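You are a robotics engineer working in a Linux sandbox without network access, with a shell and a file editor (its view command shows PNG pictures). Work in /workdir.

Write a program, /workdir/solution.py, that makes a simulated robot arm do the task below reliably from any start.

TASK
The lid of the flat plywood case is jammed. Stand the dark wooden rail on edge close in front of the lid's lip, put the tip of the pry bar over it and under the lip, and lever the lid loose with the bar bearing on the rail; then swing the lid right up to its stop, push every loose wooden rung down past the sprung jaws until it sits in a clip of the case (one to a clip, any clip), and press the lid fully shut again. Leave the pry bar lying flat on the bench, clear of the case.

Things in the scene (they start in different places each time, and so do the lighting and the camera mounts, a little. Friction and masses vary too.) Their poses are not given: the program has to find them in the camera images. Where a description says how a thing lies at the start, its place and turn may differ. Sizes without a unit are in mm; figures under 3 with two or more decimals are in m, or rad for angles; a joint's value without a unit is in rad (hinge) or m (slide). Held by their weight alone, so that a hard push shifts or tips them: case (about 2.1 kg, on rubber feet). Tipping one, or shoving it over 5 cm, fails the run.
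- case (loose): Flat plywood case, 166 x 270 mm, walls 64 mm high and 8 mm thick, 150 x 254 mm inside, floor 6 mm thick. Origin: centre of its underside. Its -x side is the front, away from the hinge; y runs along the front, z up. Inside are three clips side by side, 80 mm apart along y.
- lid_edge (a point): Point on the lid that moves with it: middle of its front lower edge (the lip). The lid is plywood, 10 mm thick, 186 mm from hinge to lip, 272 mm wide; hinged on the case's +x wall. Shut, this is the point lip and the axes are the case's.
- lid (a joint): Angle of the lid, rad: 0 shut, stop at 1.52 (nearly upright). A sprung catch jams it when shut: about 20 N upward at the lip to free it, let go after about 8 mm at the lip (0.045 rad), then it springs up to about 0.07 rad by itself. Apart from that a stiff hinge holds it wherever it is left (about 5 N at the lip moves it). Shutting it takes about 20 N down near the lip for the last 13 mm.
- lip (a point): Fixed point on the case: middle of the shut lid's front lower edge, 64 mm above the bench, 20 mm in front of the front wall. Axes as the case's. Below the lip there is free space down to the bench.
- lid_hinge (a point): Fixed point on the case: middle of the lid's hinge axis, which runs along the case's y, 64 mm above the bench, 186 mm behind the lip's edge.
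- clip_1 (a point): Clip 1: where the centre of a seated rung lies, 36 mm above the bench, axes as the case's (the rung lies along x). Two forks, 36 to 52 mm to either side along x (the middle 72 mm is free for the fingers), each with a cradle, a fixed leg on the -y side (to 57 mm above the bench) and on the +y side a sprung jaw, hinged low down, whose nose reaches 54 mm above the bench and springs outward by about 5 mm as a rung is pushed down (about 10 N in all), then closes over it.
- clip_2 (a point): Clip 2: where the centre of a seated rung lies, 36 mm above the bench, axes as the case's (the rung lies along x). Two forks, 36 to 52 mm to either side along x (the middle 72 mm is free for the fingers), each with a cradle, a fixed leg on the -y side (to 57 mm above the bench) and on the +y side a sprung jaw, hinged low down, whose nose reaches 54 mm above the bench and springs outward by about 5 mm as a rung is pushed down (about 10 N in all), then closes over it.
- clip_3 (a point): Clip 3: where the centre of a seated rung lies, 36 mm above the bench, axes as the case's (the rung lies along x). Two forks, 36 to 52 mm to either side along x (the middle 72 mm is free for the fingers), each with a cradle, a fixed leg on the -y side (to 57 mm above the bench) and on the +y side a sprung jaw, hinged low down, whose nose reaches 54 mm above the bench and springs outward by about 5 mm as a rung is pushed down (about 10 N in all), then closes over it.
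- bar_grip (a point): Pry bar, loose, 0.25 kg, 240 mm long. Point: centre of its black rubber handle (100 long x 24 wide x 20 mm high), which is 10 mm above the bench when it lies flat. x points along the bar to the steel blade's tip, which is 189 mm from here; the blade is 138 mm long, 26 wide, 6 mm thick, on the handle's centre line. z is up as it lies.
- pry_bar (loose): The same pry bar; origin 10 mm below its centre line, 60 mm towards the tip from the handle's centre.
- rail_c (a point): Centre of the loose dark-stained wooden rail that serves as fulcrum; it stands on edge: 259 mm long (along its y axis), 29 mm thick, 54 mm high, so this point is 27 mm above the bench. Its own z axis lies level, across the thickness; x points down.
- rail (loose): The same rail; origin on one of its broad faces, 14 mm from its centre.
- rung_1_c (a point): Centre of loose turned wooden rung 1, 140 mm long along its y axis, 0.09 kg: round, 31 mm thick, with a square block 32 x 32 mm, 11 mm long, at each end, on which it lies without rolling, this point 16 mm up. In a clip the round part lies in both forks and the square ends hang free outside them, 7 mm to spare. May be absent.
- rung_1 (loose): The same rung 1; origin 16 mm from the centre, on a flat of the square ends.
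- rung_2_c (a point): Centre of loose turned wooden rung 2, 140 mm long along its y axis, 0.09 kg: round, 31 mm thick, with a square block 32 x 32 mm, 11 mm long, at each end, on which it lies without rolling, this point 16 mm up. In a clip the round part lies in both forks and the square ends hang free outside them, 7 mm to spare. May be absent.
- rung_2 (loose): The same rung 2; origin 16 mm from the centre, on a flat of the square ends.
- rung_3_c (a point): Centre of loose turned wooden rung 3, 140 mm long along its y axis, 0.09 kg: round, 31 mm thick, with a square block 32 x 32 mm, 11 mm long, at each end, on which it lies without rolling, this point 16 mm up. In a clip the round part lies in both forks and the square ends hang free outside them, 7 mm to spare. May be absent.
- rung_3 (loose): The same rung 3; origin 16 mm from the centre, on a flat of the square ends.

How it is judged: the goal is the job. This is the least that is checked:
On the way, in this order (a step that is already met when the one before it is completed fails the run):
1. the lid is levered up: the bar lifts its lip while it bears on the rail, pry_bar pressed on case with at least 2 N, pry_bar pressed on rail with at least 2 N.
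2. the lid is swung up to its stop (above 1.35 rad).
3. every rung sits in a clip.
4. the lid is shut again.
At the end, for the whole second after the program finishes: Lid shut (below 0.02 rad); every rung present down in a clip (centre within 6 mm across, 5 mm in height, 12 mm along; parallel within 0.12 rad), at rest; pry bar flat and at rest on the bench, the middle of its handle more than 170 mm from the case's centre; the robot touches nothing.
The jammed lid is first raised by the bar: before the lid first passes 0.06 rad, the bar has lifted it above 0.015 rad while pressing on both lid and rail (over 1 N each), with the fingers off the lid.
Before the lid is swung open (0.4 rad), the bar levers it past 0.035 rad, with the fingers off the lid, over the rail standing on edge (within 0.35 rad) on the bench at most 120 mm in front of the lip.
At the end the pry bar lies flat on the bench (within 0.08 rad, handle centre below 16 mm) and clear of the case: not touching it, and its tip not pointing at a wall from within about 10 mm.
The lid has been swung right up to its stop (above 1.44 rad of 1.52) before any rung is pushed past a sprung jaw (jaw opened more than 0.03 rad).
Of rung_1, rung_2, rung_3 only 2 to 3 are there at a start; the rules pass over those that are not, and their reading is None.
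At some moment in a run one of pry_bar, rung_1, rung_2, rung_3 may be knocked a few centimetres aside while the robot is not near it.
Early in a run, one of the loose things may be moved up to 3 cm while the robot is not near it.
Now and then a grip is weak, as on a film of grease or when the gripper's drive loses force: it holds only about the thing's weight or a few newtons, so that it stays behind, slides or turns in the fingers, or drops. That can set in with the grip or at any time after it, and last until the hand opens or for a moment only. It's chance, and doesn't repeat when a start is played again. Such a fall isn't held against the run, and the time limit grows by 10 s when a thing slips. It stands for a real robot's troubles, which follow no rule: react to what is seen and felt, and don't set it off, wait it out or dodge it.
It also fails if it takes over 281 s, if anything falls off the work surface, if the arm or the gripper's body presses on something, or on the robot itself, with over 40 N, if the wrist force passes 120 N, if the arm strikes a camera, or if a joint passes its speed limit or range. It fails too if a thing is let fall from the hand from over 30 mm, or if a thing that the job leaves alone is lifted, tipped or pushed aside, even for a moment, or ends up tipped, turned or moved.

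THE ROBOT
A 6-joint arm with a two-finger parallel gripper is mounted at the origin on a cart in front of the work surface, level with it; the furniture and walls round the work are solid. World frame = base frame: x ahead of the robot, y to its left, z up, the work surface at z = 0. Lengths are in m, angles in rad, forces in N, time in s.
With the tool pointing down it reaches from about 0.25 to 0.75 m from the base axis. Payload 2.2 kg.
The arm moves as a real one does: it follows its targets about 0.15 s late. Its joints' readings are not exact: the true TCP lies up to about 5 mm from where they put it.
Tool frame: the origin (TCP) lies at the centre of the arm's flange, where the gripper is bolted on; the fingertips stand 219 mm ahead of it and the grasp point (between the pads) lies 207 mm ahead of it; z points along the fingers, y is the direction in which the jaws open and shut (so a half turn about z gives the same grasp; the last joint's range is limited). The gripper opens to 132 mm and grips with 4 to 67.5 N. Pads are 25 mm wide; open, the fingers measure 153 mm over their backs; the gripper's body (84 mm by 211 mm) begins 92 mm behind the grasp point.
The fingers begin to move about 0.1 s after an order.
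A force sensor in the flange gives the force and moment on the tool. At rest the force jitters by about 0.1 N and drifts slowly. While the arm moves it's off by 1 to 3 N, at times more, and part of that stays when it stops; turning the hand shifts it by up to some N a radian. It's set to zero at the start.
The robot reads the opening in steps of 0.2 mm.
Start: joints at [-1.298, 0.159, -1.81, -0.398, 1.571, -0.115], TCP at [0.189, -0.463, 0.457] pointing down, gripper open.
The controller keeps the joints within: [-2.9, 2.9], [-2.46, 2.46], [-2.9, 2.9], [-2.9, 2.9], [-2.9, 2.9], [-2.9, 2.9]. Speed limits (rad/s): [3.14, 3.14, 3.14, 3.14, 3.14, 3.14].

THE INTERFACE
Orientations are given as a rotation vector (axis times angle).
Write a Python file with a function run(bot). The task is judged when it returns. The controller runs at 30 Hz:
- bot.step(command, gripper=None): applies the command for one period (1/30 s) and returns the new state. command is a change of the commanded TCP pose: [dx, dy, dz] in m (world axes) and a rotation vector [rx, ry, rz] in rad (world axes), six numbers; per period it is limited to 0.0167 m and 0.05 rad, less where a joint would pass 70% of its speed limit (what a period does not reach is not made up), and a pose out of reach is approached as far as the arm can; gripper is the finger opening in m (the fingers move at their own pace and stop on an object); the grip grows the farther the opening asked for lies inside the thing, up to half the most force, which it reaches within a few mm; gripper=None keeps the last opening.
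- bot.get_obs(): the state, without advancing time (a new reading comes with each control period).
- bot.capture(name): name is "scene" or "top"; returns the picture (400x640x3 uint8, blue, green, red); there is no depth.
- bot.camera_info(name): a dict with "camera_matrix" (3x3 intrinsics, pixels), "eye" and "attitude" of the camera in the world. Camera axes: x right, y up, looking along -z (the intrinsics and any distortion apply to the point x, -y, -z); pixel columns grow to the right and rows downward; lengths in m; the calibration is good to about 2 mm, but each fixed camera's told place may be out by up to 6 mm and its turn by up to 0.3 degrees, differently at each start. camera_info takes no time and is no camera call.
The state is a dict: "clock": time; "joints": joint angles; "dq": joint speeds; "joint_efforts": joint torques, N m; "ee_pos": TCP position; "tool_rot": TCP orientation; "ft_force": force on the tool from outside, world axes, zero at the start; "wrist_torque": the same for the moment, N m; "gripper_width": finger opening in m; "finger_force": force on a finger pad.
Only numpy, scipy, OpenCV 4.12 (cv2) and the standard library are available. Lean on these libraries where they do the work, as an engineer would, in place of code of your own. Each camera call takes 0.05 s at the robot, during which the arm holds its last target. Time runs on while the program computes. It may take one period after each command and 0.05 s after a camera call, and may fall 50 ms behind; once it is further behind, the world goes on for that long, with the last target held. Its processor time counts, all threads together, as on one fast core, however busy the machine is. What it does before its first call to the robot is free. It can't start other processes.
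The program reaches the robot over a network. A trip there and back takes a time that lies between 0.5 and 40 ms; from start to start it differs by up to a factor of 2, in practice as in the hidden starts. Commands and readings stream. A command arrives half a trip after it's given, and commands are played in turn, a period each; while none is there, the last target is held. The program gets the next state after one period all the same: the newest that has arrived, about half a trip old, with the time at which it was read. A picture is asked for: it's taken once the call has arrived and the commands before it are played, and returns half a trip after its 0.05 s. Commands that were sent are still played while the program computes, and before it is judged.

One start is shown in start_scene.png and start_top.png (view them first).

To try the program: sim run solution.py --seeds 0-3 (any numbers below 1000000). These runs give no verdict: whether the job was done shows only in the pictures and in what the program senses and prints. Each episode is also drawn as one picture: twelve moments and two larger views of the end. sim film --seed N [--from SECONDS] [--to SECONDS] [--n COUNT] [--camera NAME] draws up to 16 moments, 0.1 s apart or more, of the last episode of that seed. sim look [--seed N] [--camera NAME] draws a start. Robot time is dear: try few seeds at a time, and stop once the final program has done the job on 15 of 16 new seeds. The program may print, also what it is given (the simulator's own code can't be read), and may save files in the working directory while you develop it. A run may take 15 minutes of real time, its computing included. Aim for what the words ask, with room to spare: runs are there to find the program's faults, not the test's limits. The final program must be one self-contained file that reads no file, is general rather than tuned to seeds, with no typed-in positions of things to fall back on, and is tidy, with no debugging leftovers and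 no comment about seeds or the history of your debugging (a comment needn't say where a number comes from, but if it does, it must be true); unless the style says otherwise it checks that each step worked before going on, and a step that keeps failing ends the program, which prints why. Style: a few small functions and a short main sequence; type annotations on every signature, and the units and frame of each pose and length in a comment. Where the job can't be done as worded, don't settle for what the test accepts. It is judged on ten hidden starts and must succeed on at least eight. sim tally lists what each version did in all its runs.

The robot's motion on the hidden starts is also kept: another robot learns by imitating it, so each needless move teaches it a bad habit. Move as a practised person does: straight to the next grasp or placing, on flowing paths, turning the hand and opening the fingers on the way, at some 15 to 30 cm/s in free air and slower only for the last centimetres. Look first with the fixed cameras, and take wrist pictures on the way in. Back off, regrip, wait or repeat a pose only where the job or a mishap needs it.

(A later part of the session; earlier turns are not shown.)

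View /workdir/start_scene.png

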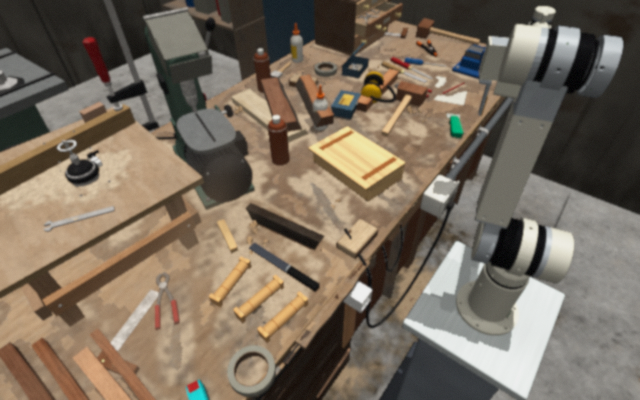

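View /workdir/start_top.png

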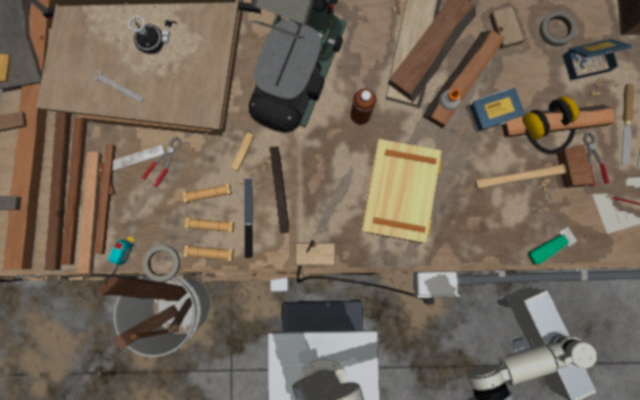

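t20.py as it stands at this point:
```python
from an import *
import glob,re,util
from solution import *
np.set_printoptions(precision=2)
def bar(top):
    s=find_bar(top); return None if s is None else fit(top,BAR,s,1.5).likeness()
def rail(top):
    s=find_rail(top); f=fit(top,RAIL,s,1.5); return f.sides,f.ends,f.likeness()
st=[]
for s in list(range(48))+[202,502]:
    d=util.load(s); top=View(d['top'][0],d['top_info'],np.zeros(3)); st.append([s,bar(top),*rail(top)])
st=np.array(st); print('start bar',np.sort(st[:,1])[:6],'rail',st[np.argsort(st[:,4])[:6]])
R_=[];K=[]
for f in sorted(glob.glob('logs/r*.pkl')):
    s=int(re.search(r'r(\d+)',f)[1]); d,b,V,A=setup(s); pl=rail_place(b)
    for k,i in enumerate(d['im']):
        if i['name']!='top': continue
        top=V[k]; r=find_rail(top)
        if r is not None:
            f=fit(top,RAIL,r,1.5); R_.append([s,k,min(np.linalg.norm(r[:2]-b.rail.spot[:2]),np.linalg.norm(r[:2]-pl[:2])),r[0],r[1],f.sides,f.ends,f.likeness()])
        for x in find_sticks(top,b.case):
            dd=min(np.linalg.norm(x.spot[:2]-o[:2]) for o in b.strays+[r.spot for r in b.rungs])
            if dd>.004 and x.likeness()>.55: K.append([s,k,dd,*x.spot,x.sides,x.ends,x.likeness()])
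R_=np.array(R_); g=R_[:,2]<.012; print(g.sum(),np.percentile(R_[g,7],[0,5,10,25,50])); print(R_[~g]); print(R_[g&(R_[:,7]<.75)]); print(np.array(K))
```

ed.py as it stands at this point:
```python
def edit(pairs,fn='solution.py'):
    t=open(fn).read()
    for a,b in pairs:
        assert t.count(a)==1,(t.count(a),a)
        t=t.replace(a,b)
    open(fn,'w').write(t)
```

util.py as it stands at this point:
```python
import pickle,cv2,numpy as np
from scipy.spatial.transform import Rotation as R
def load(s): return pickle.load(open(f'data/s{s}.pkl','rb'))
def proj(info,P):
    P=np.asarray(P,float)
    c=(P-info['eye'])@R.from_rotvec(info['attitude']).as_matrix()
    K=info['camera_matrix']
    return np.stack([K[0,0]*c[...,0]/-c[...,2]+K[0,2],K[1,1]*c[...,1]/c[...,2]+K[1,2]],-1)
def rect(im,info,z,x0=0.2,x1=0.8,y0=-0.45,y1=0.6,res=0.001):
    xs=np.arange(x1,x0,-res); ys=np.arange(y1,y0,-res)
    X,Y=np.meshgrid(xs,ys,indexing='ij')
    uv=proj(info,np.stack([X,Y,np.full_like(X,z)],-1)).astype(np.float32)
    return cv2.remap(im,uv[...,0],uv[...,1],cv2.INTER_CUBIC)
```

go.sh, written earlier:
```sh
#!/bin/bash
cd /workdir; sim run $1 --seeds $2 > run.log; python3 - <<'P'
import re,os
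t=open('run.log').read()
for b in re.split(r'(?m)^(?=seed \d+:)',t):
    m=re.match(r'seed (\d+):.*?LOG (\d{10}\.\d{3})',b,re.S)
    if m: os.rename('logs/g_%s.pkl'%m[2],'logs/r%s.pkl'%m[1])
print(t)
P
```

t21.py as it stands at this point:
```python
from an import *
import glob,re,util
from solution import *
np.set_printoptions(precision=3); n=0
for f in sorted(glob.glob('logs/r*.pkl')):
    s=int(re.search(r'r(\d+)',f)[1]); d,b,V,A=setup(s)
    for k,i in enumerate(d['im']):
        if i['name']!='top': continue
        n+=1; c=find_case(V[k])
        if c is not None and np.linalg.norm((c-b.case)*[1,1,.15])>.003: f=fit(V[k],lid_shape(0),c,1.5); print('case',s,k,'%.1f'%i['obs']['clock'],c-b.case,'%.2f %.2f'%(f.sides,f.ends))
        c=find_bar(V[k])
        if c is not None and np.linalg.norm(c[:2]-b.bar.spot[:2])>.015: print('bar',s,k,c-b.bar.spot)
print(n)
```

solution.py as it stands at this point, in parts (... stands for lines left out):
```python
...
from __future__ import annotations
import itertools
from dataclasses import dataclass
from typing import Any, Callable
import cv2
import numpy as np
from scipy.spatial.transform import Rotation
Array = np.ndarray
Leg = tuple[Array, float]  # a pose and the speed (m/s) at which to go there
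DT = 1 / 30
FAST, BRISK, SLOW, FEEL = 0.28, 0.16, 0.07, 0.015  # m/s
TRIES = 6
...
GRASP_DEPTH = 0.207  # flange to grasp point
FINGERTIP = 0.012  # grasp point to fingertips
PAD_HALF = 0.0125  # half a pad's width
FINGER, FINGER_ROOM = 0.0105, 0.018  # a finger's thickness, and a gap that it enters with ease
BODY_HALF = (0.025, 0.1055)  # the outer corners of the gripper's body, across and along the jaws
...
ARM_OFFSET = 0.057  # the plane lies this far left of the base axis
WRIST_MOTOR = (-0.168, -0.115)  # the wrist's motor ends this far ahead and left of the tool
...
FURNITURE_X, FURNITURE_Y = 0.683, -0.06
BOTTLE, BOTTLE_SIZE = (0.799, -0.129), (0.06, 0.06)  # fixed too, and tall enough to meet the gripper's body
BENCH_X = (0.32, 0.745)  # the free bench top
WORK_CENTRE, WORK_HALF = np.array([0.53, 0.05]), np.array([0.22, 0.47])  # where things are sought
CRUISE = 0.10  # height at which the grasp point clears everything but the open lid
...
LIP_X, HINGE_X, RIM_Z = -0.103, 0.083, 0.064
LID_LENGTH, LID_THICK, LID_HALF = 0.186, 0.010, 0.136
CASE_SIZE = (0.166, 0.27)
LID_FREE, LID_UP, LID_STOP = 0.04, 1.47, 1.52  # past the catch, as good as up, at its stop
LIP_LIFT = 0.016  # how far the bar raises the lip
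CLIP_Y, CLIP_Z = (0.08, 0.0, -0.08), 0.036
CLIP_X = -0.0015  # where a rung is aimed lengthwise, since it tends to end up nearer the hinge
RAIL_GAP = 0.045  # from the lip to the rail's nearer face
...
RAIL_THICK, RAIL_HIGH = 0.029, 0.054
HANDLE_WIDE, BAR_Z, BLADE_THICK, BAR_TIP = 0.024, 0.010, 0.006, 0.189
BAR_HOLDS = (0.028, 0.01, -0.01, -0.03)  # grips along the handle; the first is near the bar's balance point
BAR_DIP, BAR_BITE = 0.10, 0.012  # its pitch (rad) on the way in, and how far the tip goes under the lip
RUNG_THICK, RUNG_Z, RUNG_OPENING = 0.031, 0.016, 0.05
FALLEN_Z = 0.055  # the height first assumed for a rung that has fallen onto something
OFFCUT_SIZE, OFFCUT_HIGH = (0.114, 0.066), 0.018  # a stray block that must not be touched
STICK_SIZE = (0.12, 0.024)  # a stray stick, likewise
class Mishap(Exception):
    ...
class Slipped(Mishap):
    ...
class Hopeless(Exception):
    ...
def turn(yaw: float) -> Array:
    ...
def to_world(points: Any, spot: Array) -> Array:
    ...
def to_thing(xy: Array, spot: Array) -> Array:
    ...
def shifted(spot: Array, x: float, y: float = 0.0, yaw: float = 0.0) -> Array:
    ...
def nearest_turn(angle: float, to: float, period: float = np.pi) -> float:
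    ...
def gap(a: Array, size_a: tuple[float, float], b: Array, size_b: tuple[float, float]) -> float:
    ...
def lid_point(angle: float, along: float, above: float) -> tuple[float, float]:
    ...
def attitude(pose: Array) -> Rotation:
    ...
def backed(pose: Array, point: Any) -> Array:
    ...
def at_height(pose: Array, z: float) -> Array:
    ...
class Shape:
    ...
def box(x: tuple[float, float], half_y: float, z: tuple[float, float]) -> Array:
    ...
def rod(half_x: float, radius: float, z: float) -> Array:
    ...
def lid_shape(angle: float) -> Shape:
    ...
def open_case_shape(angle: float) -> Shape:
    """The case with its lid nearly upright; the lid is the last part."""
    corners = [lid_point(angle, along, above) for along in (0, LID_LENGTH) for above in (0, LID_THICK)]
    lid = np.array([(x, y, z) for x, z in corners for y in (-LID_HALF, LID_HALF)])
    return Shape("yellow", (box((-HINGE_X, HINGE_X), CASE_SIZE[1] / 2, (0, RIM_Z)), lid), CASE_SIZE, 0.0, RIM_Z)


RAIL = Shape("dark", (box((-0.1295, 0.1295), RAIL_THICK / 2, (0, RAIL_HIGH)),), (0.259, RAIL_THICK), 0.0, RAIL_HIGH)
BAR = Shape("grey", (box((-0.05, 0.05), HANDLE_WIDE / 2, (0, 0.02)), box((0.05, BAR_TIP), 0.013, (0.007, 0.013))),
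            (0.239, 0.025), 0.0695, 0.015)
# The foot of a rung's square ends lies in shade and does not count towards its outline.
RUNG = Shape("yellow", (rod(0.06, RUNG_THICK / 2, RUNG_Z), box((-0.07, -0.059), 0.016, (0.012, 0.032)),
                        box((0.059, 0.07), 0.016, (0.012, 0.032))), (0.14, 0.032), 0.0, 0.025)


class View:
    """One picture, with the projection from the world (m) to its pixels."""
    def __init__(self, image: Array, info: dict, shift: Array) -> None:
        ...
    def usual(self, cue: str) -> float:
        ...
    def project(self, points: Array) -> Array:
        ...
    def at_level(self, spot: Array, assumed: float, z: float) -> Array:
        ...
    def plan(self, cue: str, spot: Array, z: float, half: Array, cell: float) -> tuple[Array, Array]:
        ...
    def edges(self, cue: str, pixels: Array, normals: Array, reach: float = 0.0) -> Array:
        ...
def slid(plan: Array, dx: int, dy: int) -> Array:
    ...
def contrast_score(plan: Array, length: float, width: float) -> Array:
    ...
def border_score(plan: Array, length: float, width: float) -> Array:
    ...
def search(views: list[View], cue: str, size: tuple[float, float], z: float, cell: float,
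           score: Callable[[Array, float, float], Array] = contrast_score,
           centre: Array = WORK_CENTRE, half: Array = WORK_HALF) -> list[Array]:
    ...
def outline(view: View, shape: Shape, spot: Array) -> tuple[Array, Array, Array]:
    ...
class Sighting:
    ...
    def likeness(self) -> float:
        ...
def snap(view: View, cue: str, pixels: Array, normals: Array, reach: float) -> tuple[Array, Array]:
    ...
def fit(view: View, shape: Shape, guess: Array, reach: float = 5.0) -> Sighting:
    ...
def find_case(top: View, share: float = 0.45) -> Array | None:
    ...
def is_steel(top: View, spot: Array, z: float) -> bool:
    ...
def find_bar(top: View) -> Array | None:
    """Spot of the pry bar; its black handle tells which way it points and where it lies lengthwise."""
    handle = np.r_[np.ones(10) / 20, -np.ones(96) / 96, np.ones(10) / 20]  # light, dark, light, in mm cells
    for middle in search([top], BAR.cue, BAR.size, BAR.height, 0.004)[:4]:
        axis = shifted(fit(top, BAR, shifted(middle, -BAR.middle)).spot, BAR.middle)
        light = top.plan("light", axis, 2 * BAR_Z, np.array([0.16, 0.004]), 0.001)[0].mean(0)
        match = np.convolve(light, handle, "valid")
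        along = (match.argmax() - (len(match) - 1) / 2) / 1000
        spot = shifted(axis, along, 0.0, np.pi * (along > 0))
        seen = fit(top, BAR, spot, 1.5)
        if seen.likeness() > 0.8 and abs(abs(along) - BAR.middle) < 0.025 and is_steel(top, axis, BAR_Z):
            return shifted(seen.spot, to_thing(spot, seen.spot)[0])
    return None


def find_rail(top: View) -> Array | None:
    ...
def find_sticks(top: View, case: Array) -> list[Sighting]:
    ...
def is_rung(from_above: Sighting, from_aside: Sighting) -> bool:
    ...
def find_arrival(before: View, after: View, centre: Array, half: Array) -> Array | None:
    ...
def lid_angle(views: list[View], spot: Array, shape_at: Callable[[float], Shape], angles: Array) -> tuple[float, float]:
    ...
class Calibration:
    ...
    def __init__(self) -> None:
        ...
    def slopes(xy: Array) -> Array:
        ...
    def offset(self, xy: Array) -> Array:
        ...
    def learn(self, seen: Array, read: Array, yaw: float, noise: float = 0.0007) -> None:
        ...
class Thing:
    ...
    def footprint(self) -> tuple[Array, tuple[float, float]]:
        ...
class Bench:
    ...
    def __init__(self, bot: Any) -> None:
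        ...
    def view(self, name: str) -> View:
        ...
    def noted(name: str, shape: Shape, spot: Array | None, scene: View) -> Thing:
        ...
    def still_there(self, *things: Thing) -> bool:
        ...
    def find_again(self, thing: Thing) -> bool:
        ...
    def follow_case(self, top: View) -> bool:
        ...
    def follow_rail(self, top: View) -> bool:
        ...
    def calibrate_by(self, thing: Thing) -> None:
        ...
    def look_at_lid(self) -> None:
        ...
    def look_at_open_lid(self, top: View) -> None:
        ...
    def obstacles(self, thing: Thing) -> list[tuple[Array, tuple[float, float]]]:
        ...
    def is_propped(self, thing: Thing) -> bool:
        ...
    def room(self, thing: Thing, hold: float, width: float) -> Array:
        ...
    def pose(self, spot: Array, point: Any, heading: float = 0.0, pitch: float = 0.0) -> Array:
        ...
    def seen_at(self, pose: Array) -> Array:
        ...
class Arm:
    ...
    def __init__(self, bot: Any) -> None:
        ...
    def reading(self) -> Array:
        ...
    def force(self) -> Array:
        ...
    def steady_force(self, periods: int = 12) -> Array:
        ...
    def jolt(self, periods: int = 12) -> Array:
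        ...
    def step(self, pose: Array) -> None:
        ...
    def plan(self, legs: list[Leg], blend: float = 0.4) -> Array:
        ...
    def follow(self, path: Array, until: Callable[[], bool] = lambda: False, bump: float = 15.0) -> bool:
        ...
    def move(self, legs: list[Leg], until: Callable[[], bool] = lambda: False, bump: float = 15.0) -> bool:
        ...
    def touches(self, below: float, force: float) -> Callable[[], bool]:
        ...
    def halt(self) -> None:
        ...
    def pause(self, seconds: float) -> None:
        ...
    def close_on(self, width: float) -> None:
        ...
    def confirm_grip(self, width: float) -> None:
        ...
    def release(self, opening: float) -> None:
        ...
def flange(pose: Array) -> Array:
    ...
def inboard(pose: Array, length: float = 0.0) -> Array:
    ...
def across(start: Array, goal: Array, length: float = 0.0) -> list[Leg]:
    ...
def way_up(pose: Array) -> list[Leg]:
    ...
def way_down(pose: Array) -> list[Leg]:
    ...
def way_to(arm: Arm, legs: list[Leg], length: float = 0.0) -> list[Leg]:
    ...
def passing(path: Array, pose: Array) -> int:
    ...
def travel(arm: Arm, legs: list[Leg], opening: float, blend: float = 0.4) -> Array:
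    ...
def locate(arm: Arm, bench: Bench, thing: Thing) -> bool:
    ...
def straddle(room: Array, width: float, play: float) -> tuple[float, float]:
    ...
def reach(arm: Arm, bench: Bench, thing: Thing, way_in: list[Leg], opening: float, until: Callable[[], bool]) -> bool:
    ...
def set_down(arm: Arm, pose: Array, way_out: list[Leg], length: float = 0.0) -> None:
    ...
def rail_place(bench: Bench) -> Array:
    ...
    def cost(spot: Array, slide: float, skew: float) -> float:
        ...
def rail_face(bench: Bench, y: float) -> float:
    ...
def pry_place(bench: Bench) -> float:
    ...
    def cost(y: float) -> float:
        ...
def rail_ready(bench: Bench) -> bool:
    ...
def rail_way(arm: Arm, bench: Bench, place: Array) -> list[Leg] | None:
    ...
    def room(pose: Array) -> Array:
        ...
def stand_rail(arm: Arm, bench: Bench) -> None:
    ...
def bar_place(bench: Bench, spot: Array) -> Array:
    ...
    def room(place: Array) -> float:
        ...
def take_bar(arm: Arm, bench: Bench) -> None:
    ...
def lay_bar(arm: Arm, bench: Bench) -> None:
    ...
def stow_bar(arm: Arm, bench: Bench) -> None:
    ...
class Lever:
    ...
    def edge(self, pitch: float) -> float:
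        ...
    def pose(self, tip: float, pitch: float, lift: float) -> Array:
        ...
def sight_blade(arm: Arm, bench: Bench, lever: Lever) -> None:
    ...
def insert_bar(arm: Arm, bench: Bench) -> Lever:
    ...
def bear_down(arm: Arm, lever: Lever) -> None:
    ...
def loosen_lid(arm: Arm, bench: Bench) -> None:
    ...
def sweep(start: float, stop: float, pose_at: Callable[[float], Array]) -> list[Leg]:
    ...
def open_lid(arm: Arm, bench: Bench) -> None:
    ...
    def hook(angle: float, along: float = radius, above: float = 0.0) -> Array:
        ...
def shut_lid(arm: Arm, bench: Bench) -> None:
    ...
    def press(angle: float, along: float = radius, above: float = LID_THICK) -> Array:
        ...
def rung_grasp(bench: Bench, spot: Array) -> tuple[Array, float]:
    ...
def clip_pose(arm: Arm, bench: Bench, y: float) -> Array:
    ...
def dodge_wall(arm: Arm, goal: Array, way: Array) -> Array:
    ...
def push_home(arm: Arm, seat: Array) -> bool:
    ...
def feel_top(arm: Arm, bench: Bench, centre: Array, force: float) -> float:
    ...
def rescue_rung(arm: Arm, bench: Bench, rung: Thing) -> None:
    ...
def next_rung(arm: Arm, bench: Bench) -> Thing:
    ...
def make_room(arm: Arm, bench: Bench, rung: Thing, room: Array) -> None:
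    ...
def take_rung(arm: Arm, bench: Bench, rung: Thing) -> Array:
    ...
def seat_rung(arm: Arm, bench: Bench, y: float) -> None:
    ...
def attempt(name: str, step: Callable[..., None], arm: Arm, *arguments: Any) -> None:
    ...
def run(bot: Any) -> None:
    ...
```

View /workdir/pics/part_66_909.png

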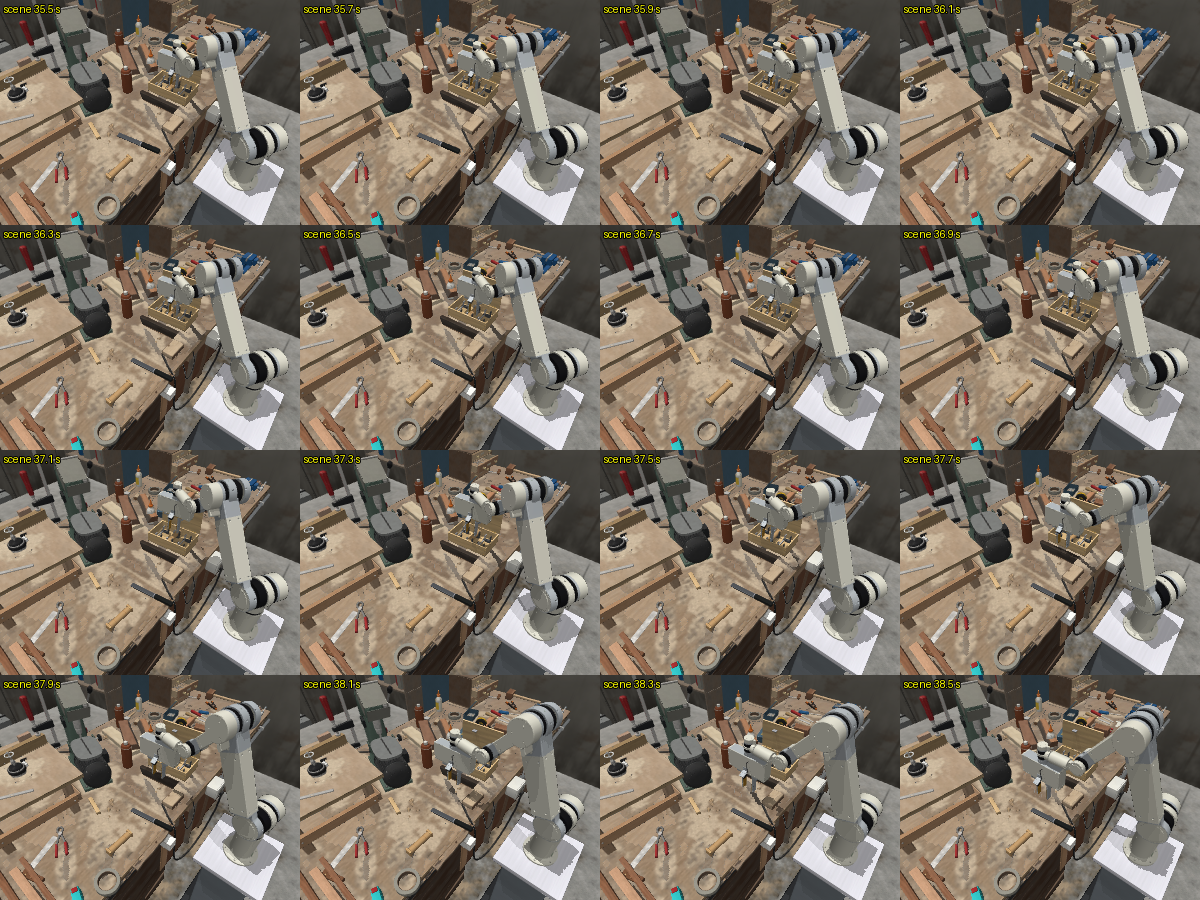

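```bash
cd /workdir && ./go.sh dev.py 909 | tail -12; cat an.py | head -30; cat t8.py; ls logs | tr '\n' ' '
```

```text
  printed:
    leaving the bar: the pry bar is not in sight
    leaving the bar: the pry bar is not in sight
    leaving the bar: the pry bar is not in sight
    leaving the bar: the pry bar is not in sight
    leaving the bar: the pry bar is not in sight
    leaving the bar: the pry bar is not in sight
    stopped: leaving the bar failed 6 times
    LOG 1799225482.028
seed 909 drawn, picture: /workdir/pics/film_131_909.png
1 run

from plot import *
from show import *
np.set_printoptions(precision=4,suppress=True,linewidth=200)
class B:
    def __init__(s,d): s.d=d;s.k=-1
    def capture(s,n): s.k+=1; return s.d['im'][s.k]['im']
    def camera_info(s,n): return [i for i in s.d['im'] if i['name']==n][0]['info']
def setup(seed):
    d=rd(seed); b=S.Bench(B(d)); V=[S.View(i['im'],i['info'],b.scene_shift*(i['name']=='scene')) for i in d['im']]
    return d,b,V,arr(d)
from util import *
import solution as S, time
np.set_printoptions(precision=3,suppress=True,linewidth=200); cv2.setNumThreads(1)
class B:
    def __init__(s,d): s.d=d;s.k=0
    def capture(s,n): s.k+=1; return s.d[n][int(s.k>2)]
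    def camera_info(s,n): return s.d[n+'_info']
import sys
for s in eval(sys.argv[1]):
    try:
        b=S.Bench(B(load(s)))
        t=time.process_time(); p=S.rail_place(b); t=time.process_time()-t; st=[b.still_there(x) for x in [b.rail,b.bar]+b.rungs]; b.rail.spot=p
        t2=time.process_time();y=S.pry_place(b);t2=time.process_time()-t2
        print(s,'%.3f %.3f'%(t,t2),len(b.rungs),b.offcut,'slide %.3f skew %.2f room %.3f pry %.3f gap %.3f'%(S.to_thing(p,b.case)[1],p[2]-b.case[2]-np.pi/2,S.gap(p,S.RAIL.size,b.offcut,S.OFFCUT_SIZE),y,S.LIP_X-S.rail_face(b,y)),all(st),S.rail_ready(b))
    except S.Hopeless as e: print(s,e)
e1_0.pkl e2_0.pkl r0.pkl r100.pkl r101.pkl r102.pkl r103.pkl r202.pkl r21.pkl r22.pkl r23.pkl r26.pkl r307.pkl r4.pkl r403.pkl r502.pkl r703.pkl r811.pkl r909.pkl
```

```bash
cd /workdir && cat > t20.py <<'E'
from an import *
d,b,V,A=setup(909)
idx=[k for k,i in enumerate(d['im']) if i['name']=='top'][-13:]
print([(k,round(d['im'][k]['obs']['clock'],1)) for k in idx])
BAR=S.BAR
for k in idx[:1]+idx[-13:-8]:
    top=V[k]; print('--',k)
    handle = np.r_[np.ones(10) / 20, -np.ones(96) / 96, np.ones(10) / 20]
    for middle in S.search([top], BAR.cue, BAR.size, BAR.height, 0.004)[:5]:
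        axis = S.shifted(S.fit(top, BAR, S.shifted(middle, -BAR.middle)).spot, BAR.middle)
        light = top.plan("light", axis, 2 * S.BAR_Z, np.array([0.16, 0.004]), 0.001)[0].mean(0)
        match = np.convolve(light, handle, "valid")
        along = (match.argmax() - (len(match) - 1) / 2) / 1000
        spot = S.shifted(axis, along, 0.0, np.pi * (along > 0))
        seen = S.fit(top, BAR, spot, 1.5)
        print(middle,axis,along,'%.2f %.2f'%(seen.sides,seen.ends),S.is_steel(top,axis,S.BAR_Z))
k=idx[1]
im=d['im'][k]['im']; c=V[k].cues
g=lambda x,a,b_: cv2.cvtColor(np.clip((x-a)/(b_-a)*255,0,255).astype(np.uint8),cv2.COLOR_GRAY2BGR)
o=[im,g(c['grey'],-1.4,0.2),g(c['steel'],-.4,.1),g(c['light'],-1.5,.5)]
cv2.imwrite('pics/b.png',cv2.resize(np.hstack([x[170:310,225:300] for x in o]),None,fx=5,fy=5,interpolation=cv2.INTER_NEAREST))
E
python3 t20.py
```

View /workdir/pics/b.png

```text
[(17, 40.5), (18, 52.0), (20, 54.6), (22, 54.8), (24, 56.7), (26, 56.9), (28, 58.8), (30, 59.0), (32, 60.9), (34, 61.1), (36, 63.0), (38, 63.2), (40, 65.0)]
-- 17
[ 0.5318 -0.1446  0.1745] [ 0.5501 -0.1456  0.0552] -0.0785 0.02 0.00 False
[ 0.6741  0.5196 -1.2217] [ 0.6845  0.5073 -1.2605] 0.0905 0.52 0.00 True
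[ 0.5241 -0.0482 -0.5236] [ 0.5196 -0.0467 -0.5204] 0.0715 0.39 0.14 False
[ 0.3306  0.1116 -0.0873] [0.3441 0.1053 0.1107] -0.0065 0.93 0.57 True
[ 0.4676  0.3579 -0.3491] [ 0.4505  0.3543 -0.3402] -0.0165 0.15 0.14 True
-- 17
[ 0.5318 -0.1446  0.1745] [ 0.5501 -0.1456  0.0552] -0.0785 0.02 0.00 False
[ 0.6741  0.5196 -1.2217] [ 0.6845  0.5073 -1.2605] 0.0905 0.52 0.00 True
[ 0.5241 -0.0482 -0.5236] [ 0.5196 -0.0467 -0.5204] 0.0715 0.39 0.14 False
[ 0.3306  0.1116 -0.0873] [0.3441 0.1053 0.1107] -0.0065 0.93 0.57 True
[ 0.4676  0.3579 -0.3491] [ 0.4505  0.3543 -0.3402] -0.0165 0.15 0.14 True
-- 18
[ 0.5318 -0.1446  0.1745] [ 0.5504 -0.1456  0.0553] -0.0785 0.02 0.00 False
[ 0.6741  0.5196 -1.2217] [ 0.6847  0.5077 -1.2561] 0.0905 0.57 0.00 True
[ 0.5241 -0.0482 -0.5236] [ 0.5181 -0.0458 -0.5171] 0.0735 0.39 0.14 False
[ 0.6182 -0.2729 -0.8727] [ 0.6262 -0.2791 -0.8286] -0.0275 0.15 0.43 True
[ 0.3386  0.1109 -0.0873] [0.3474 0.1056 0.112 ] -0.0105 0.94 0.57 True
-- 20
[0.4281 0.1134 0.0873] [0.4361 0.1157 0.1152] -0.0515 0.70 0.00 True
[ 0.5318 -0.1446  0.1745] [ 0.5504 -0.1456  0.0549] -0.0785 0.02 0.00 False
[ 0.6741  0.5196 -1.2217] [ 0.6847  0.5071 -1.2604] 0.0895 0.60 0.00 True
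[ 0.5241 -0.0482 -0.5236] [ 0.5175 -0.0452 -0.5157] 0.0745 0.42 0.29 False
[0.5576 0.3061 0.5236] [0.5682 0.3122 0.5541] -0.0875 0.22 0.43 True
-- 22
[0.4281 0.1134 0.0873] [0.4075 0.1123 0.1156] -0.0225 0.66 0.00 True
[ 0.5358 -0.1439  0.1745] [ 0.5503 -0.1456  0.0542] -0.0775 0.02 0.00 False
[ 0.6741  0.5196 -1.2217] [ 0.6848  0.5064 -1.2596] 0.0895 0.58 0.00 True
[ 0.5241 -0.0482 -0.5236] [ 0.5186 -0.0454 -0.5183] 0.0735 0.36 0.14 False
[0.5576 0.3061 0.5236] [0.5728 0.3103 0.4871] -0.0925 0.20 0.14 True
-- 24
[ 0.5318 -0.1446  0.1745] [ 0.5502 -0.1456  0.0542] -0.0785 0.02 0.00 False
[ 0.6741  0.5196 -1.2217] [ 0.6847  0.5069 -1.2617] 0.0895 0.58 0.00 True
[ 0.3426  0.1106 -0.0873] [0.3483 0.1058 0.1106] -0.0115 0.94 0.57 True
[ 0.5573 -0.0334 -0.4363] [ 0.5772 -0.0439 -0.47  ] -0.0995 0.15 0.00 True
[ 0.4536 -0.032   0.7854] [ 0.4537 -0.0274  0.7231] 0.0635 0.26 0.43 True
```

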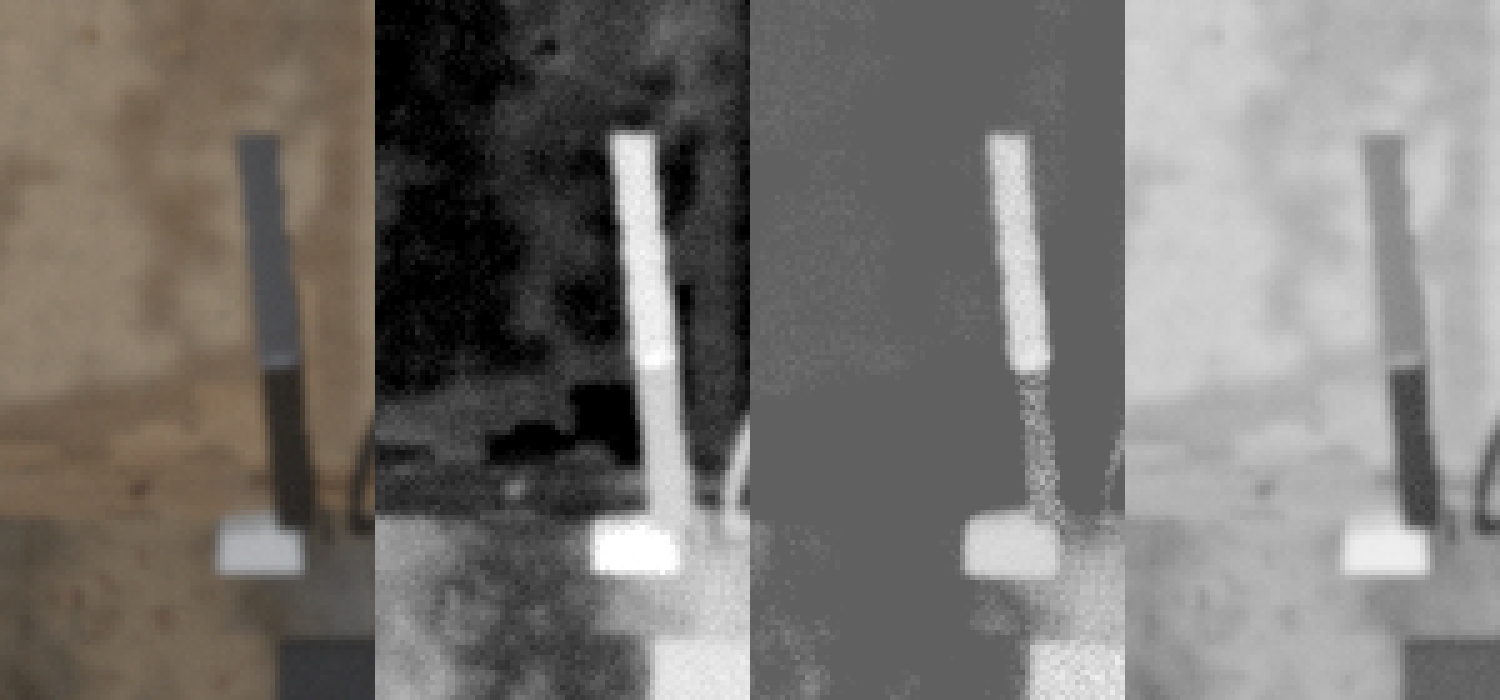

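```bash
cd /workdir && cp solution.py v22.py && cat > e40.py <<'E'
from ed import edit
edit([
('''            (0.239, 0.025), 0.0695, 0.015)
''','''            (0.239, 0.025), 0.0695, 0.015)
BLADE = Shape("steel", BAR.parts[1:], (0.139, 0.026), 0.1195, BAR_Z)
'''),
('''    """Spot of the pry bar; its black handle tells which way it points and where it lies lengthwise."""
    handle = np.r_[np.ones(10) / 20, -np.ones(96) / 96, np.ones(10) / 20]  # light, dark, light, in mm cells
    for middle in search([top], BAR.cue, BAR.size, BAR.height, 0.004)[:4]:
        axis = shifted(fit(top, BAR, shifted(middle, -BAR.middle)).spot, BAR.middle)
        light = top.plan("light", axis, 2 * BAR_Z, np.array([0.16, 0.004]), 0.001)[0].mean(0)
        match = np.convolve(light, handle, "valid")
        along = (match.argmax() - (len(match) - 1) / 2) / 1000
        spot = shifted(axis, along, 0.0, np.pi * (along > 0))
        seen = fit(top, BAR, spot, 1.5)
        if seen.likeness() > 0.8 and abs(abs(along) - BAR.middle) < 0.025 and is_steel(top, axis, BAR_Z):
            return shifted(seen.spot, to_thing(spot, seen.spot)[0])
    return None
''','''    """Spot of the pry bar, sought whole or by its blade; the black handle tells its direction and lengthwise place."""
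    handle = np.r_[np.ones(10) / 20, -np.ones(96) / 96, np.ones(10) / 20]  # light, dark, light, in mm cells
    for shape, likeness in ((BAR, 0.8), (BLADE, 0.65)):
        for middle in search([top], shape.cue, shape.size, shape.height, 0.004)[:4]:
            axis = shifted(fit(top, shape, shifted(middle, -shape.middle)).spot, shape.middle)
            light = top.plan("light", axis, 2 * BAR_Z, np.array([shape.middle + 0.09, 0.004]), 0.001)[0].mean(0)
            match = np.convolve(light, handle, "valid")
            along = (match.argmax() - (len(match) - 1) / 2) / 1000
            spot = shifted(axis, along, 0.0, np.pi * (along > 0))
            seen = fit(top, BAR, spot, 1.5)
            if seen.likeness() > likeness and abs(abs(along) - shape.middle) < 0.025 and is_steel(top, axis, BAR_Z):
                return shifted(seen.spot, to_thing(spot, seen.spot)[0])
    return None
''')])
E
python3 e40.py && cat > t21.py <<'E'
from an import *
import util,glob,re,v22 as O
cv2.setNumThreads(1)
def cands(top):
    BAR,shape=S.BAR,S.BLADE; out=[]
    handle = np.r_[np.ones(10) / 20, -np.ones(96) / 96, np.ones(10) / 20]
    for middle in S.search([top], shape.cue, shape.size, shape.height, 0.004)[:4]:
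        f=S.fit(top, shape, S.shifted(middle, -shape.middle))
        axis = S.shifted(f.spot, shape.middle)
        light = top.plan("light", axis, 2 * S.BAR_Z, np.array([shape.middle+.09, 0.004]), 0.001)[0].mean(0)
        match = np.convolve(light, handle, "valid")
        along = (match.argmax() - (len(match) - 1) / 2) / 1000
        spot = S.shifted(axis, along, 0.0, np.pi * (along > 0))
        seen = S.fit(top, BAR, spot, 1.5)
        if abs(abs(along) - shape.middle) < 0.025 and S.is_steel(top, axis, S.BAR_Z): out.append((S.shifted(seen.spot,S.to_thing(spot,seen.spot)[0]),seen.likeness()))
    return out
true=[];false=[];miss=0;n=0
def go(tag,top,ref=None):
    global miss,n
    old=O.find_bar(top); c=cands(top); n+=1
    if old is None:
        print(tag,'old none',[(s.round(3),round(l,2)) for s,l in c], 'ref',ref); return
    hit=False
    for s,l in c:
        if np.linalg.norm(s[:2]-old[:2])<.004: true.append(l); hit=True
        else: false.append((round(l,2),tag,s.round(3)))
    miss+=not hit
for s in range(48):
    d=util.load(s); go(s,S.View(d['top'][0],d['top_info'],np.zeros(3)))
for f in sorted(glob.glob('logs/r*.pkl')):
    s=re.search(r'r(\d+)',f)[1]; d=rd(s); ref=None
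    for k,i in enumerate(d['im']):
        if i['name']=='top':
            v=S.View(i['im'],i['info'],np.zeros(3))
            if ref is None: ref=O.find_bar(v)
            go((s,k),v,ref)
print(n,'miss',miss,'true',len(true),np.percentile(true,[0,5,50])); print(sorted(false,key=lambda x:-x[0])[:15])
E
python3 t21.py | grep -v "old none \[\] "
```

```text
('0', 2) old none [(array([ 0.661,  0.629, -1.273]), np.float64(0.67)), (array([ 0.484,  0.215, -0.287]), np.float64(0.69)), (array([ 0.554, -0.049,  1.142]), np.float64(0.24))] ref [ 0.484   0.2153 -0.2889]
('0', 6) old none [(array([ 0.662,  0.629, -1.279]), np.float64(0.52))] ref [ 0.484   0.2153 -0.2889]
('0', 8) old none [(array([ 0.662,  0.629, -1.274]), np.float64(0.61))] ref [ 0.484   0.2153 -0.2889]
('0', 10) old none [(array([ 0.662,  0.629, -1.279]), np.float64(0.6))] ref [ 0.484   0.2153 -0.2889]
('0', 12) old none [(array([0.64 , 0.049, 4.463]), np.float64(0.44)), (array([ 0.662,  0.629, -1.277]), np.float64(0.62)), (array([ 0.502,  0.042, -0.168]), np.float64(0.29)), (array([ 0.824, -0.106,  2.329]), np.float64(0.23))] ref [ 0.484   0.2153 -0.2889]
('0', 14) old none [(array([ 0.662,  0.629, -1.276]), np.float64(0.59))] ref [ 0.484   0.2153 -0.2889]
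('100', 7) old none [(array([0.467, 0.08 , 1.018]), np.float64(0.17))] ref [ 0.475   0.1072 -0.0618]
('100', 8) old none [(array([ 0.462,  0.075, -0.015]), np.float64(0.27)), (array([0.604, 0.099, 4.483]), np.float64(0.51))] ref [ 0.475   0.1072 -0.0618]
('100', 9) old none [(array([ 0.47 , -0.016,  0.864]), np.float64(0.24)), (array([0.549, 0.061, 1.602]), np.float64(0.48))] ref [ 0.475   0.1072 -0.0618]
('101', 7) old none [(array([ 0.656,  0.625, -1.27 ]), np.float64(0.46))] ref [0.5307 0.2022 0.0484]
('101', 8) old none [(array([ 0.576,  0.076, -1.532]), np.float64(0.38)), (array([ 0.656,  0.625, -1.273]), np.float64(0.45)), (array([ 0.601,  0.07 , -0.54 ]), np.float64(0.19)), (array([0.303, 0.346, 1.419]), np.float64(0.29))] ref [0.5307 0.2022 0.0484]
('101', 9) old none [(array([ 0.656,  0.626, -1.271]), np.float64(0.47)), (array([0.303, 0.348, 1.419]), np.float64(0.29))] ref [0.5307 0.2022 0.0484]
('102', 7) old none [(array([ 0.661,  0.635, -1.269]), np.float64(0.66))] ref [0.5074 0.1731 0.0488]
('102', 8) old none [(array([ 0.661,  0.635, -1.267]), np.float64(0.69))] ref [0.5074 0.1731 0.0488]
('102', 9) old none [(array([ 0.662,  0.635, -1.268]), np.float64(0.68)), (array([0.518, 0.055, 1.024]), np.float64(0.08))] ref [0.5074 0.1731 0.0488]
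('102', 18) old none [(array([0.504, 0.173, 0.055]), np.float64(0.78)), (array([ 0.661,  0.635, -1.266]), np.float64(0.65))] ref [0.5074 0.1731 0.0488]
('103', 4) old none [(array([0.433, 0.174, 0.161]), np.float64(0.67)), (array([ 0.657,  0.639, -1.279]), np.float64(0.62))] ref [0.432  0.1739 0.1587]
('103', 7) old none [(array([0.407, 0.171, 0.154]), np.float64(0.38)), (array([ 0.656,  0.639, -1.277]), np.float64(0.56)), (array([0.54 , 0.181, 2.194]), np.float64(0.28))] ref [0.432  0.1739 0.1587]
('103', 8) old none [(array([ 0.546, -0.004,  2.054]), np.float64(0.47)), (array([ 0.657,  0.639, -1.282]), np.float64(0.56))] ref [0.432  0.1739 0.1587]
('103', 9) old none [(array([ 0.543, -0.049,  2.027]), np.float64(0.26)), (array([ 0.657,  0.639, -1.283]), np.float64(0.52)), (array([ 0.668, -0.002,  2.729]), np.float64(0.31))] ref [0.432  0.1739 0.1587]
('103', 13) old none [(array([0.41 , 0.173, 0.144]), np.float64(0.47)), (array([ 0.657,  0.64 , -1.284]), np.float64(0.55)), (array([0.466, 0.091, 1.323]), np.float64(0.24))] ref [0.432  0.1739 0.1587]
('103', 15) old none [(array([0.411, 0.174, 0.141]), np.float64(0.34)), (array([ 0.657,  0.64 , -1.282]), np.float64(0.55)), (array([0.455, 0.096, 1.258]), np.float64(0.12))] ref [0.432  0.1739 0.1587]
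('103', 17) old none [(array([0.412, 0.174, 0.142]), np.float64(0.36)), (array([ 0.657,  0.64 , -1.279]), np.float64(0.58)), (array([0.465, 0.092, 1.294]), np.float64(0.29))] ref [0.432  0.1739 0.1587]
('103', 21) old none [(array([ 0.657,  0.64 , -1.284]), np.float64(0.54)), (array([0.548, 0.182, 2.167]), np.float64(0.18))] ref [0.432  0.1739 0.1587]
('103', 22) old none [(array([ 0.553, -0.003,  2.128]), np.float64(0.5)), (array([ 0.657,  0.64 , -1.28 ]), np.float64(0.58)), (array([ 0.419, -0.018,  1.219]), np.float64(0.22))] ref [0.432  0.1739 0.1587]
('103', 23) old none [(array([ 0.657,  0.64 , -1.282]), np.float64(0.55)), (array([0.53 , 0.174, 2.146]), np.float64(0.37))] ref [0.432  0.1739 0.1587]
('202', 4) old none [(array([ 0.659,  0.628, -1.265]), np.float64(0.59))] ref [0.3974 0.1422 0.277 ]
('202', 7) old none [(array([ 0.659,  0.627, -1.261]), np.float64(0.61)), (array([ 0.388,  0.34 , -1.176]), np.float64(0.26))] ref [0.3974 0.1422 0.277 ]
('202', 8) old none [(array([ 0.551,  0.095, -1.482]), np.float64(0.54)), (array([ 0.574,  0.088, -0.408]), np.float64(0.19)), (array([ 0.659,  0.627, -1.262]), np.float64(0.64)), (array([ 0.523, -0.054,  1.416]), np.float64(0.43))] ref [0.3974 0.1422 0.277 ]
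('202', 9) old none [(array([ 0.659,  0.627, -1.26 ]), np.float64(0.62)), (array([ 0.386,  0.342, -1.2  ]), np.float64(0.26))] ref [0.3974 0.1422 0.277 ]
('21', 4) old none [(array([ 0.662,  0.637, -1.271]), np.float64(0.5)), (array([ 0.487,  0.185, -0.091]), np.float64(0.7)), (array([ 0.581, -0.104,  0.999]), np.float64(0.34)), (array([0.598, 0.027, 2.98 ]), np.float64(0.23))] ref [ 0.4868  0.1843 -0.0761]
('21', 7) old none [(array([ 0.662,  0.637, -1.269]), np.float64(0.54)), (array([0.578, 0.217, 4.154]), np.float64(0.25)), (array([0.29 , 0.155, 0.146]), np.float64(0.18))] ref [ 0.4868  0.1843 -0.0761]
('21', 8) old none [(array([0.601, 0.051, 4.497]), np.float64(0.63)), (array([ 0.662,  0.637, -1.27 ]), np.float64(0.59)), (array([ 0.614, -0.097,  1.525]), np.float64(0.38))] ref [ 0.4868  0.1843 -0.0761]
('21', 9) old none [(array([ 0.662,  0.637, -1.272]), np.float64(0.54))] ref [ 0.4868  0.1843 -0.0761]
('21', 14) old none [(array([0.776, 0.417, 3.772]), np.float64(0.26))] ref [ 0.4868  0.1843 -0.0761]
('22', 4) old none [(array([0.606, 0.163, 4.053]), np.float64(0.31))] ref [0.3718 0.1998 0.0432]
('22', 9) old none [(array([ 0.34 ,  0.41 , -1.111]), np.float64(0.22)), (array([ 0.656,  0.627, -1.279]), np.float64(0.45)), (array([0.458, 0.285, 3.465]), np.float64(0.08))] ref [0.3718 0.1998 0.0432]
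('22', 10) old none [(array([ 0.526, -0.04 ,  1.782]), np.float64(0.16)), (array([ 0.658,  0.627, -1.296]), np.float64(0.4))] ref [0.3718 0.1998 0.0432]
('22', 11) old none [(array([ 0.327,  0.402, -1.066]), np.float64(0.22)), (array([ 0.656,  0.627, -1.28 ]), np.float64(0.45))] ref [0.3718 0.1998 0.0432]
('23', 4) old none [(array([ 0.431,  0.143, -0.12 ]), np.float64(0.79))] ref [ 0.4308  0.1433 -0.1206]
('23', 8) old none [(array([0.616, 0.052, 4.501]), np.float64(0.37))] ref [ 0.4308  0.1433 -0.1206]
('26', 4) old none [(array([0.394, 0.184, 0.068]), np.float64(0.79)), (array([ 0.652,  0.631, -1.276]), np.float64(0.55)), (array([ 0.564, -0.051,  0.985]), np.float64(0.25))] ref [0.3938 0.184  0.0686]
('26', 7) old none [(array([0.364, 0.184, 0.057]), np.float64(0.32)), (array([ 0.652,  0.631, -1.274]), np.float64(0.58))] ref [0.3938 0.184  0.0686]
('26', 9) old none [(array([ 0.651,  0.631, -1.271]), np.float64(0.56)), (array([0.386, 0.066, 1.124]), np.float64(0.2))] ref [0.3938 0.184  0.0686]
('26', 11) old none [(array([ 0.651,  0.631, -1.268]), np.float64(0.57)), (array([0.394, 0.065, 1.183]), np.float64(0.26))] ref [0.3938 0.184  0.0686]
('26', 13) old none [(array([ 0.651,  0.631, -1.271]), np.float64(0.55)), (array([0.39 , 0.064, 1.147]), np.float64(0.2)), (array([0.285, 0.344, 1.316]), np.float64(0.18))] ref [0.3938 0.184  0.0686]
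('26', 17) old none [(array([ 0.651,  0.631, -1.269]), np.float64(0.61))] ref [0.3938 0.184  0.0686]
('26', 18) old none [(array([ 0.651,  0.631, -1.27 ]), np.float64(0.61)), (array([ 0.478, -0.098,  1.393]), np.float64(0.24))] ref [0.3938 0.184  0.0686]
('26', 19) old none [(array([ 0.651,  0.631, -1.275]), np.float64(0.58))] ref [0.3938 0.184  0.0686]
('307', 4) old none [(array([ 0.658,  0.634, -1.231]), np.float64(0.41)), (array([0.556, 0.116, 4.305]), np.float64(0.05))] ref [0.4878 0.1238 0.1282]
('307', 7) old none [(array([ 0.658,  0.635, -1.229]), np.float64(0.46)), (array([0.465, 0.121, 0.125]), np.float64(0.44)), (array([ 0.507, -0.007,  1.131]), np.float64(0.18))] ref [0.4878 0.1238 0.1282]
('307', 8) old none [(array([ 0.659,  0.634, -1.24 ]), np.float64(0.48))] ref [0.4878 0.1238 0.1282]
('307', 9) old none [(array([ 0.497, -0.002,  1.008]), np.float64(0.27)), (array([ 0.66 ,  0.635, -1.255]), np.float64(0.41)), (array([0.484, 0.09 , 1.238]), np.float64(0.23))] ref [0.4878 0.1238 0.1282]
('4', 3) old none [(array([0.46 , 0.148, 0.052]), np.float64(0.75)), (array([ 0.51 , -0.073,  1.096]), np.float64(0.19)), (array([ 0.65 ,  0.626, -1.268]), np.float64(0.61))] ref [0.4596 0.148  0.0536]
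('4', 8) old none [(array([0.539, 0.163, 2.077]), np.float64(0.23)), (array([ 0.65 ,  0.627, -1.271]), np.float64(0.58))] ref [0.4596 0.148  0.0536]
('4', 9) old none [(array([ 0.461,  0.113, -0.193]), np.float64(0.07)), (array([ 0.649,  0.626, -1.263]), np.float64(0.66))] ref [0.4596 0.148  0.0536]
('4', 10) old none [(array([ 0.65 ,  0.626, -1.271]), np.float64(0.58)), (array([0.54 , 0.164, 2.103]), np.float64(0.09))] ref [0.4596 0.148  0.0536]
('403', 4) old none [(array([ 0.656,  0.621, -1.276]), np.float64(0.61)), (array([ 0.462,  0.14 , -0.119]), np.float64(0.79))] ref [ 0.4622  0.14   -0.1197]
('403', 7) old none [(array([ 0.656,  0.621, -1.276]), np.float64(0.57)), (array([0.547, 0.102, 1.706]), np.float64(0.3))] ref [ 0.4622  0.14   -0.1197]
('403', 8) old none [(array([0.519, 0.028, 0.651]), np.float64(0.29)), (array([ 0.656,  0.621, -1.274]), np.float64(0.58))] ref [ 0.4622  0.14   -0.1197]
('403', 9) old none [(array([ 0.656,  0.621, -1.278]), np.float64(0.57)), (array([0.559, 0.108, 1.842]), np.float64(0.22))] ref [ 0.4622  0.14   -0.1197]
('502', 7) old none [(array([ 0.66 ,  0.628, -1.292]), np.float64(0.4))] ref [0.4923 0.1837 0.1184]
('502', 8) old none [(array([ 0.659,  0.628, -1.283]), np.float64(0.53)), (array([ 0.506,  0.037, -0.598]), np.float64(0.21))] ref [0.4923 0.1837 0.1184]
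('502', 11) old none [(array([ 0.66 ,  0.628, -1.289]), np.float64(0.42)), (array([0.514, 0.063, 1.102]), np.float64(0.18))] ref [0.4923 0.1837 0.1184]
('502', 13) old none [(array([ 0.66 ,  0.627, -1.291]), np.float64(0.43)), (array([0.512, 0.066, 1.079]), np.float64(0.18))] ref [0.4923 0.1837 0.1184]
('703', 4) old none [(array([0.605, 0.111, 2.13 ]), np.float64(0.21)), (array([0.623, 0.176, 3.323]), np.float64(0.11)), (array([0.596, 0.226, 4.242]), np.float64(0.26))] ref [0.483  0.2039 0.1788]
('703', 9) old none [(array([0.632, 0.252, 3.413]), np.float64(0.03)), (array([0.622, 0.187, 2.266]), np.float64(0.29))] ref [0.483  0.2039 0.1788]
('703', 10) old none [(array([0.522, 0.028, 4.666]), np.float64(0.58)), (array([ 0.527,  0.009, -0.483]), np.float64(0.34))] ref [0.483  0.2039 0.1788]
('703', 11) old none [(array([0.614, 0.202, 2.275]), np.float64(0.26))] ref [0.483  0.2039 0.1788]
('811', 7) old none [(array([ 0.652,  0.615, -1.262]), np.float64(0.54))] ref [ 0.4344  0.1587 -0.0902]
('811', 8) old none [(array([ 0.5  ,  0.029, -1.316]), np.float64(0.38)), (array([ 0.652,  0.615, -1.261]), np.float64(0.51))] ref [ 0.4344  0.1587 -0.0902]
('811', 9) old none [(array([ 0.652,  0.615, -1.265]), np.float64(0.53))] ref [ 0.4344  0.1587 -0.0902]
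('811', 14) old none [(array([ 0.652,  0.615, -1.259]), np.float64(0.53)), (array([ 0.667, -0.313,  3.365]), np.float64(0.45))] ref [ 0.4344  0.1587 -0.0902]
('909', 4) old none [(array([0.395, 0.131, 0.2  ]), np.float64(0.76)), (array([ 0.649,  0.622, -1.269]), np.float64(0.71)), (array([ 0.447, -0.096,  0.969]), np.float64(0.3))] ref [0.3953 0.1311 0.1957]
('909', 7) old none [(array([ 0.649,  0.622, -1.272]), np.float64(0.62)), (array([0.378, 0.119, 1.296]), np.float64(0.14))] ref [0.3953 0.1311 0.1957]
('909', 8) old none [(array([ 0.649,  0.622, -1.269]), np.float64(0.64)), (array([ 0.555,  0.015, -1.543]), np.float64(0.54)), (array([ 0.497, -0.135,  1.092]), np.float64(0.45))] ref [0.3953 0.1311 0.1957]
('909', 9) old none [(array([0.398, 0.132, 0.2  ]), np.float64(0.53)), (array([ 0.649,  0.622, -1.271]), np.float64(0.62))] ref [0.3953 0.1311 0.1957]
('909', 17) old none [(array([0.338, 0.105, 0.113]), np.float64(0.81)), (array([ 0.649,  0.623, -1.274]), np.float64(0.64))] ref [0.3953 0.1311 0.1957]
('909', 18) old none [(array([0.337, 0.104, 0.113]), np.float64(0.82)), (array([ 0.649,  0.621, -1.268]), np.float64(0.63)), (array([ 0.424, -0.297, -0.357]), np.float64(0.13)), (array([ 0.582, -0.258, -0.469]), np.float64(0.19))] ref [0.3953 0.1311 0.1957]
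('909', 20) old none [(array([ 0.649,  0.621, -1.27 ]), np.float64(0.62))] ref [0.3953 0.1311 0.1957]
('909', 22) old none [(array([ 0.649,  0.622, -1.272]), np.float64(0.63)), (array([0.237, 0.424, 0.003]), np.float64(0.27))] ref [0.3953 0.1311 0.1957]
('909', 24) old none [(array([0.337, 0.104, 0.113]), np.float64(0.82)), (array([ 0.649,  0.623, -1.274]), np.float64(0.62))] ref [0.3953 0.1311 0.1957]
('909', 26) old none [(array([0.337, 0.105, 0.112]), np.float64(0.8)), (array([ 0.649,  0.622, -1.274]), np.float64(0.65))] ref [0.3953 0.1311 0.1957]
('909', 28) old none [(array([ 0.649,  0.622, -1.271]), np.float64(0.62)), (array([0.239, 0.425, 0.003]), np.float64(0.34))] ref [0.3953 0.1311 0.1957]
('909', 30) old none [(array([ 0.648,  0.622, -1.268]), np.float64(0.62)), (array([ 0.237,  0.428, -0.027]), np.float64(0.36))] ref [0.3953 0.1311 0.1957]
('909', 32) old none [(array([0.337, 0.105, 0.113]), np.float64(0.81)), (array([ 0.491, -0.002, -0.437]), np.float64(0.08)), (array([ 0.649,  0.621, -1.268]), np.float64(0.65))] ref [0.3953 0.1311 0.1957]
('909', 34) old none [(array([0.337, 0.104, 0.113]), np.float64(0.8)), (array([ 0.649,  0.621, -1.269]), np.float64(0.63))] ref [0.3953 0.1311 0.1957]
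('909', 36) old none [(array([ 0.649,  0.621, -1.266]), np.float64(0.62)), (array([0.491, 0.268, 0.482]), np.float64(0.12)), (array([0.238, 0.419, 0.046]), np.float64(0.32))] ref [0.3953 0.1311 0.1957]
('909', 38) old none [(array([ 0.649,  0.622, -1.274]), np.float64(0.61)), (array([0.492, 0.267, 0.493]), np.float64(0.18))] ref [0.3953 0.1311 0.1957]
('909', 40) old none [(array([0.337, 0.105, 0.113]), np.float64(0.82)), (array([ 0.649,  0.622, -1.275]), np.float64(0.62)), (array([ 0.489, -0.001, -0.434]), np.float64(0.07))] ref [0.3953 0.1311 0.1957]
248 miss 3 true 151 [0.803  0.8825 0.9924]
[(np.float64(0.75), 3, array([ 0.655,  0.622, -1.266])), (np.float64(0.7), ('102', 14), array([ 0.661,  0.635, -1.269])), (np.float64(0.68), 41, array([ 0.651,  0.631, -1.273])), (np.float64(0.68), ('102', 4), array([ 0.662,  0.634, -1.267])), (np.float64(0.68), ('102', 21), array([ 0.661,  0.635, -1.267])), (np.float64(0.68), ('102', 22), array([ 0.662,  0.635, -1.272])), (np.float64(0.68), ('102', 24), array([ 0.662,  0.634, -1.268])), (np.float64(0.66), 32, array([ 0.657,  0.642, -1.271])), (np.float64(0.66), ('102', 11), array([ 0.661,  0.635, -1.268])), (np.float64(0.65), 14, array([ 0.651,  0.634, -1.25 ])), (np.float64(0.65), 28, array([ 0.653,  0.636, -1.267])), (np.float64(0.65), ('102', 0), array([ 0.661,  0.635, -1.269])), (np.float64(0.65), ('4', 19), array([ 0.65 ,  0.627, -1.27 ])), (np.float64(0.65), ('909', 0), array([ 0.648,  0.622, -1.269])), (np.float64(0.64), 15, array([ 0.651,  0.632, -1.25 ]))]
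```

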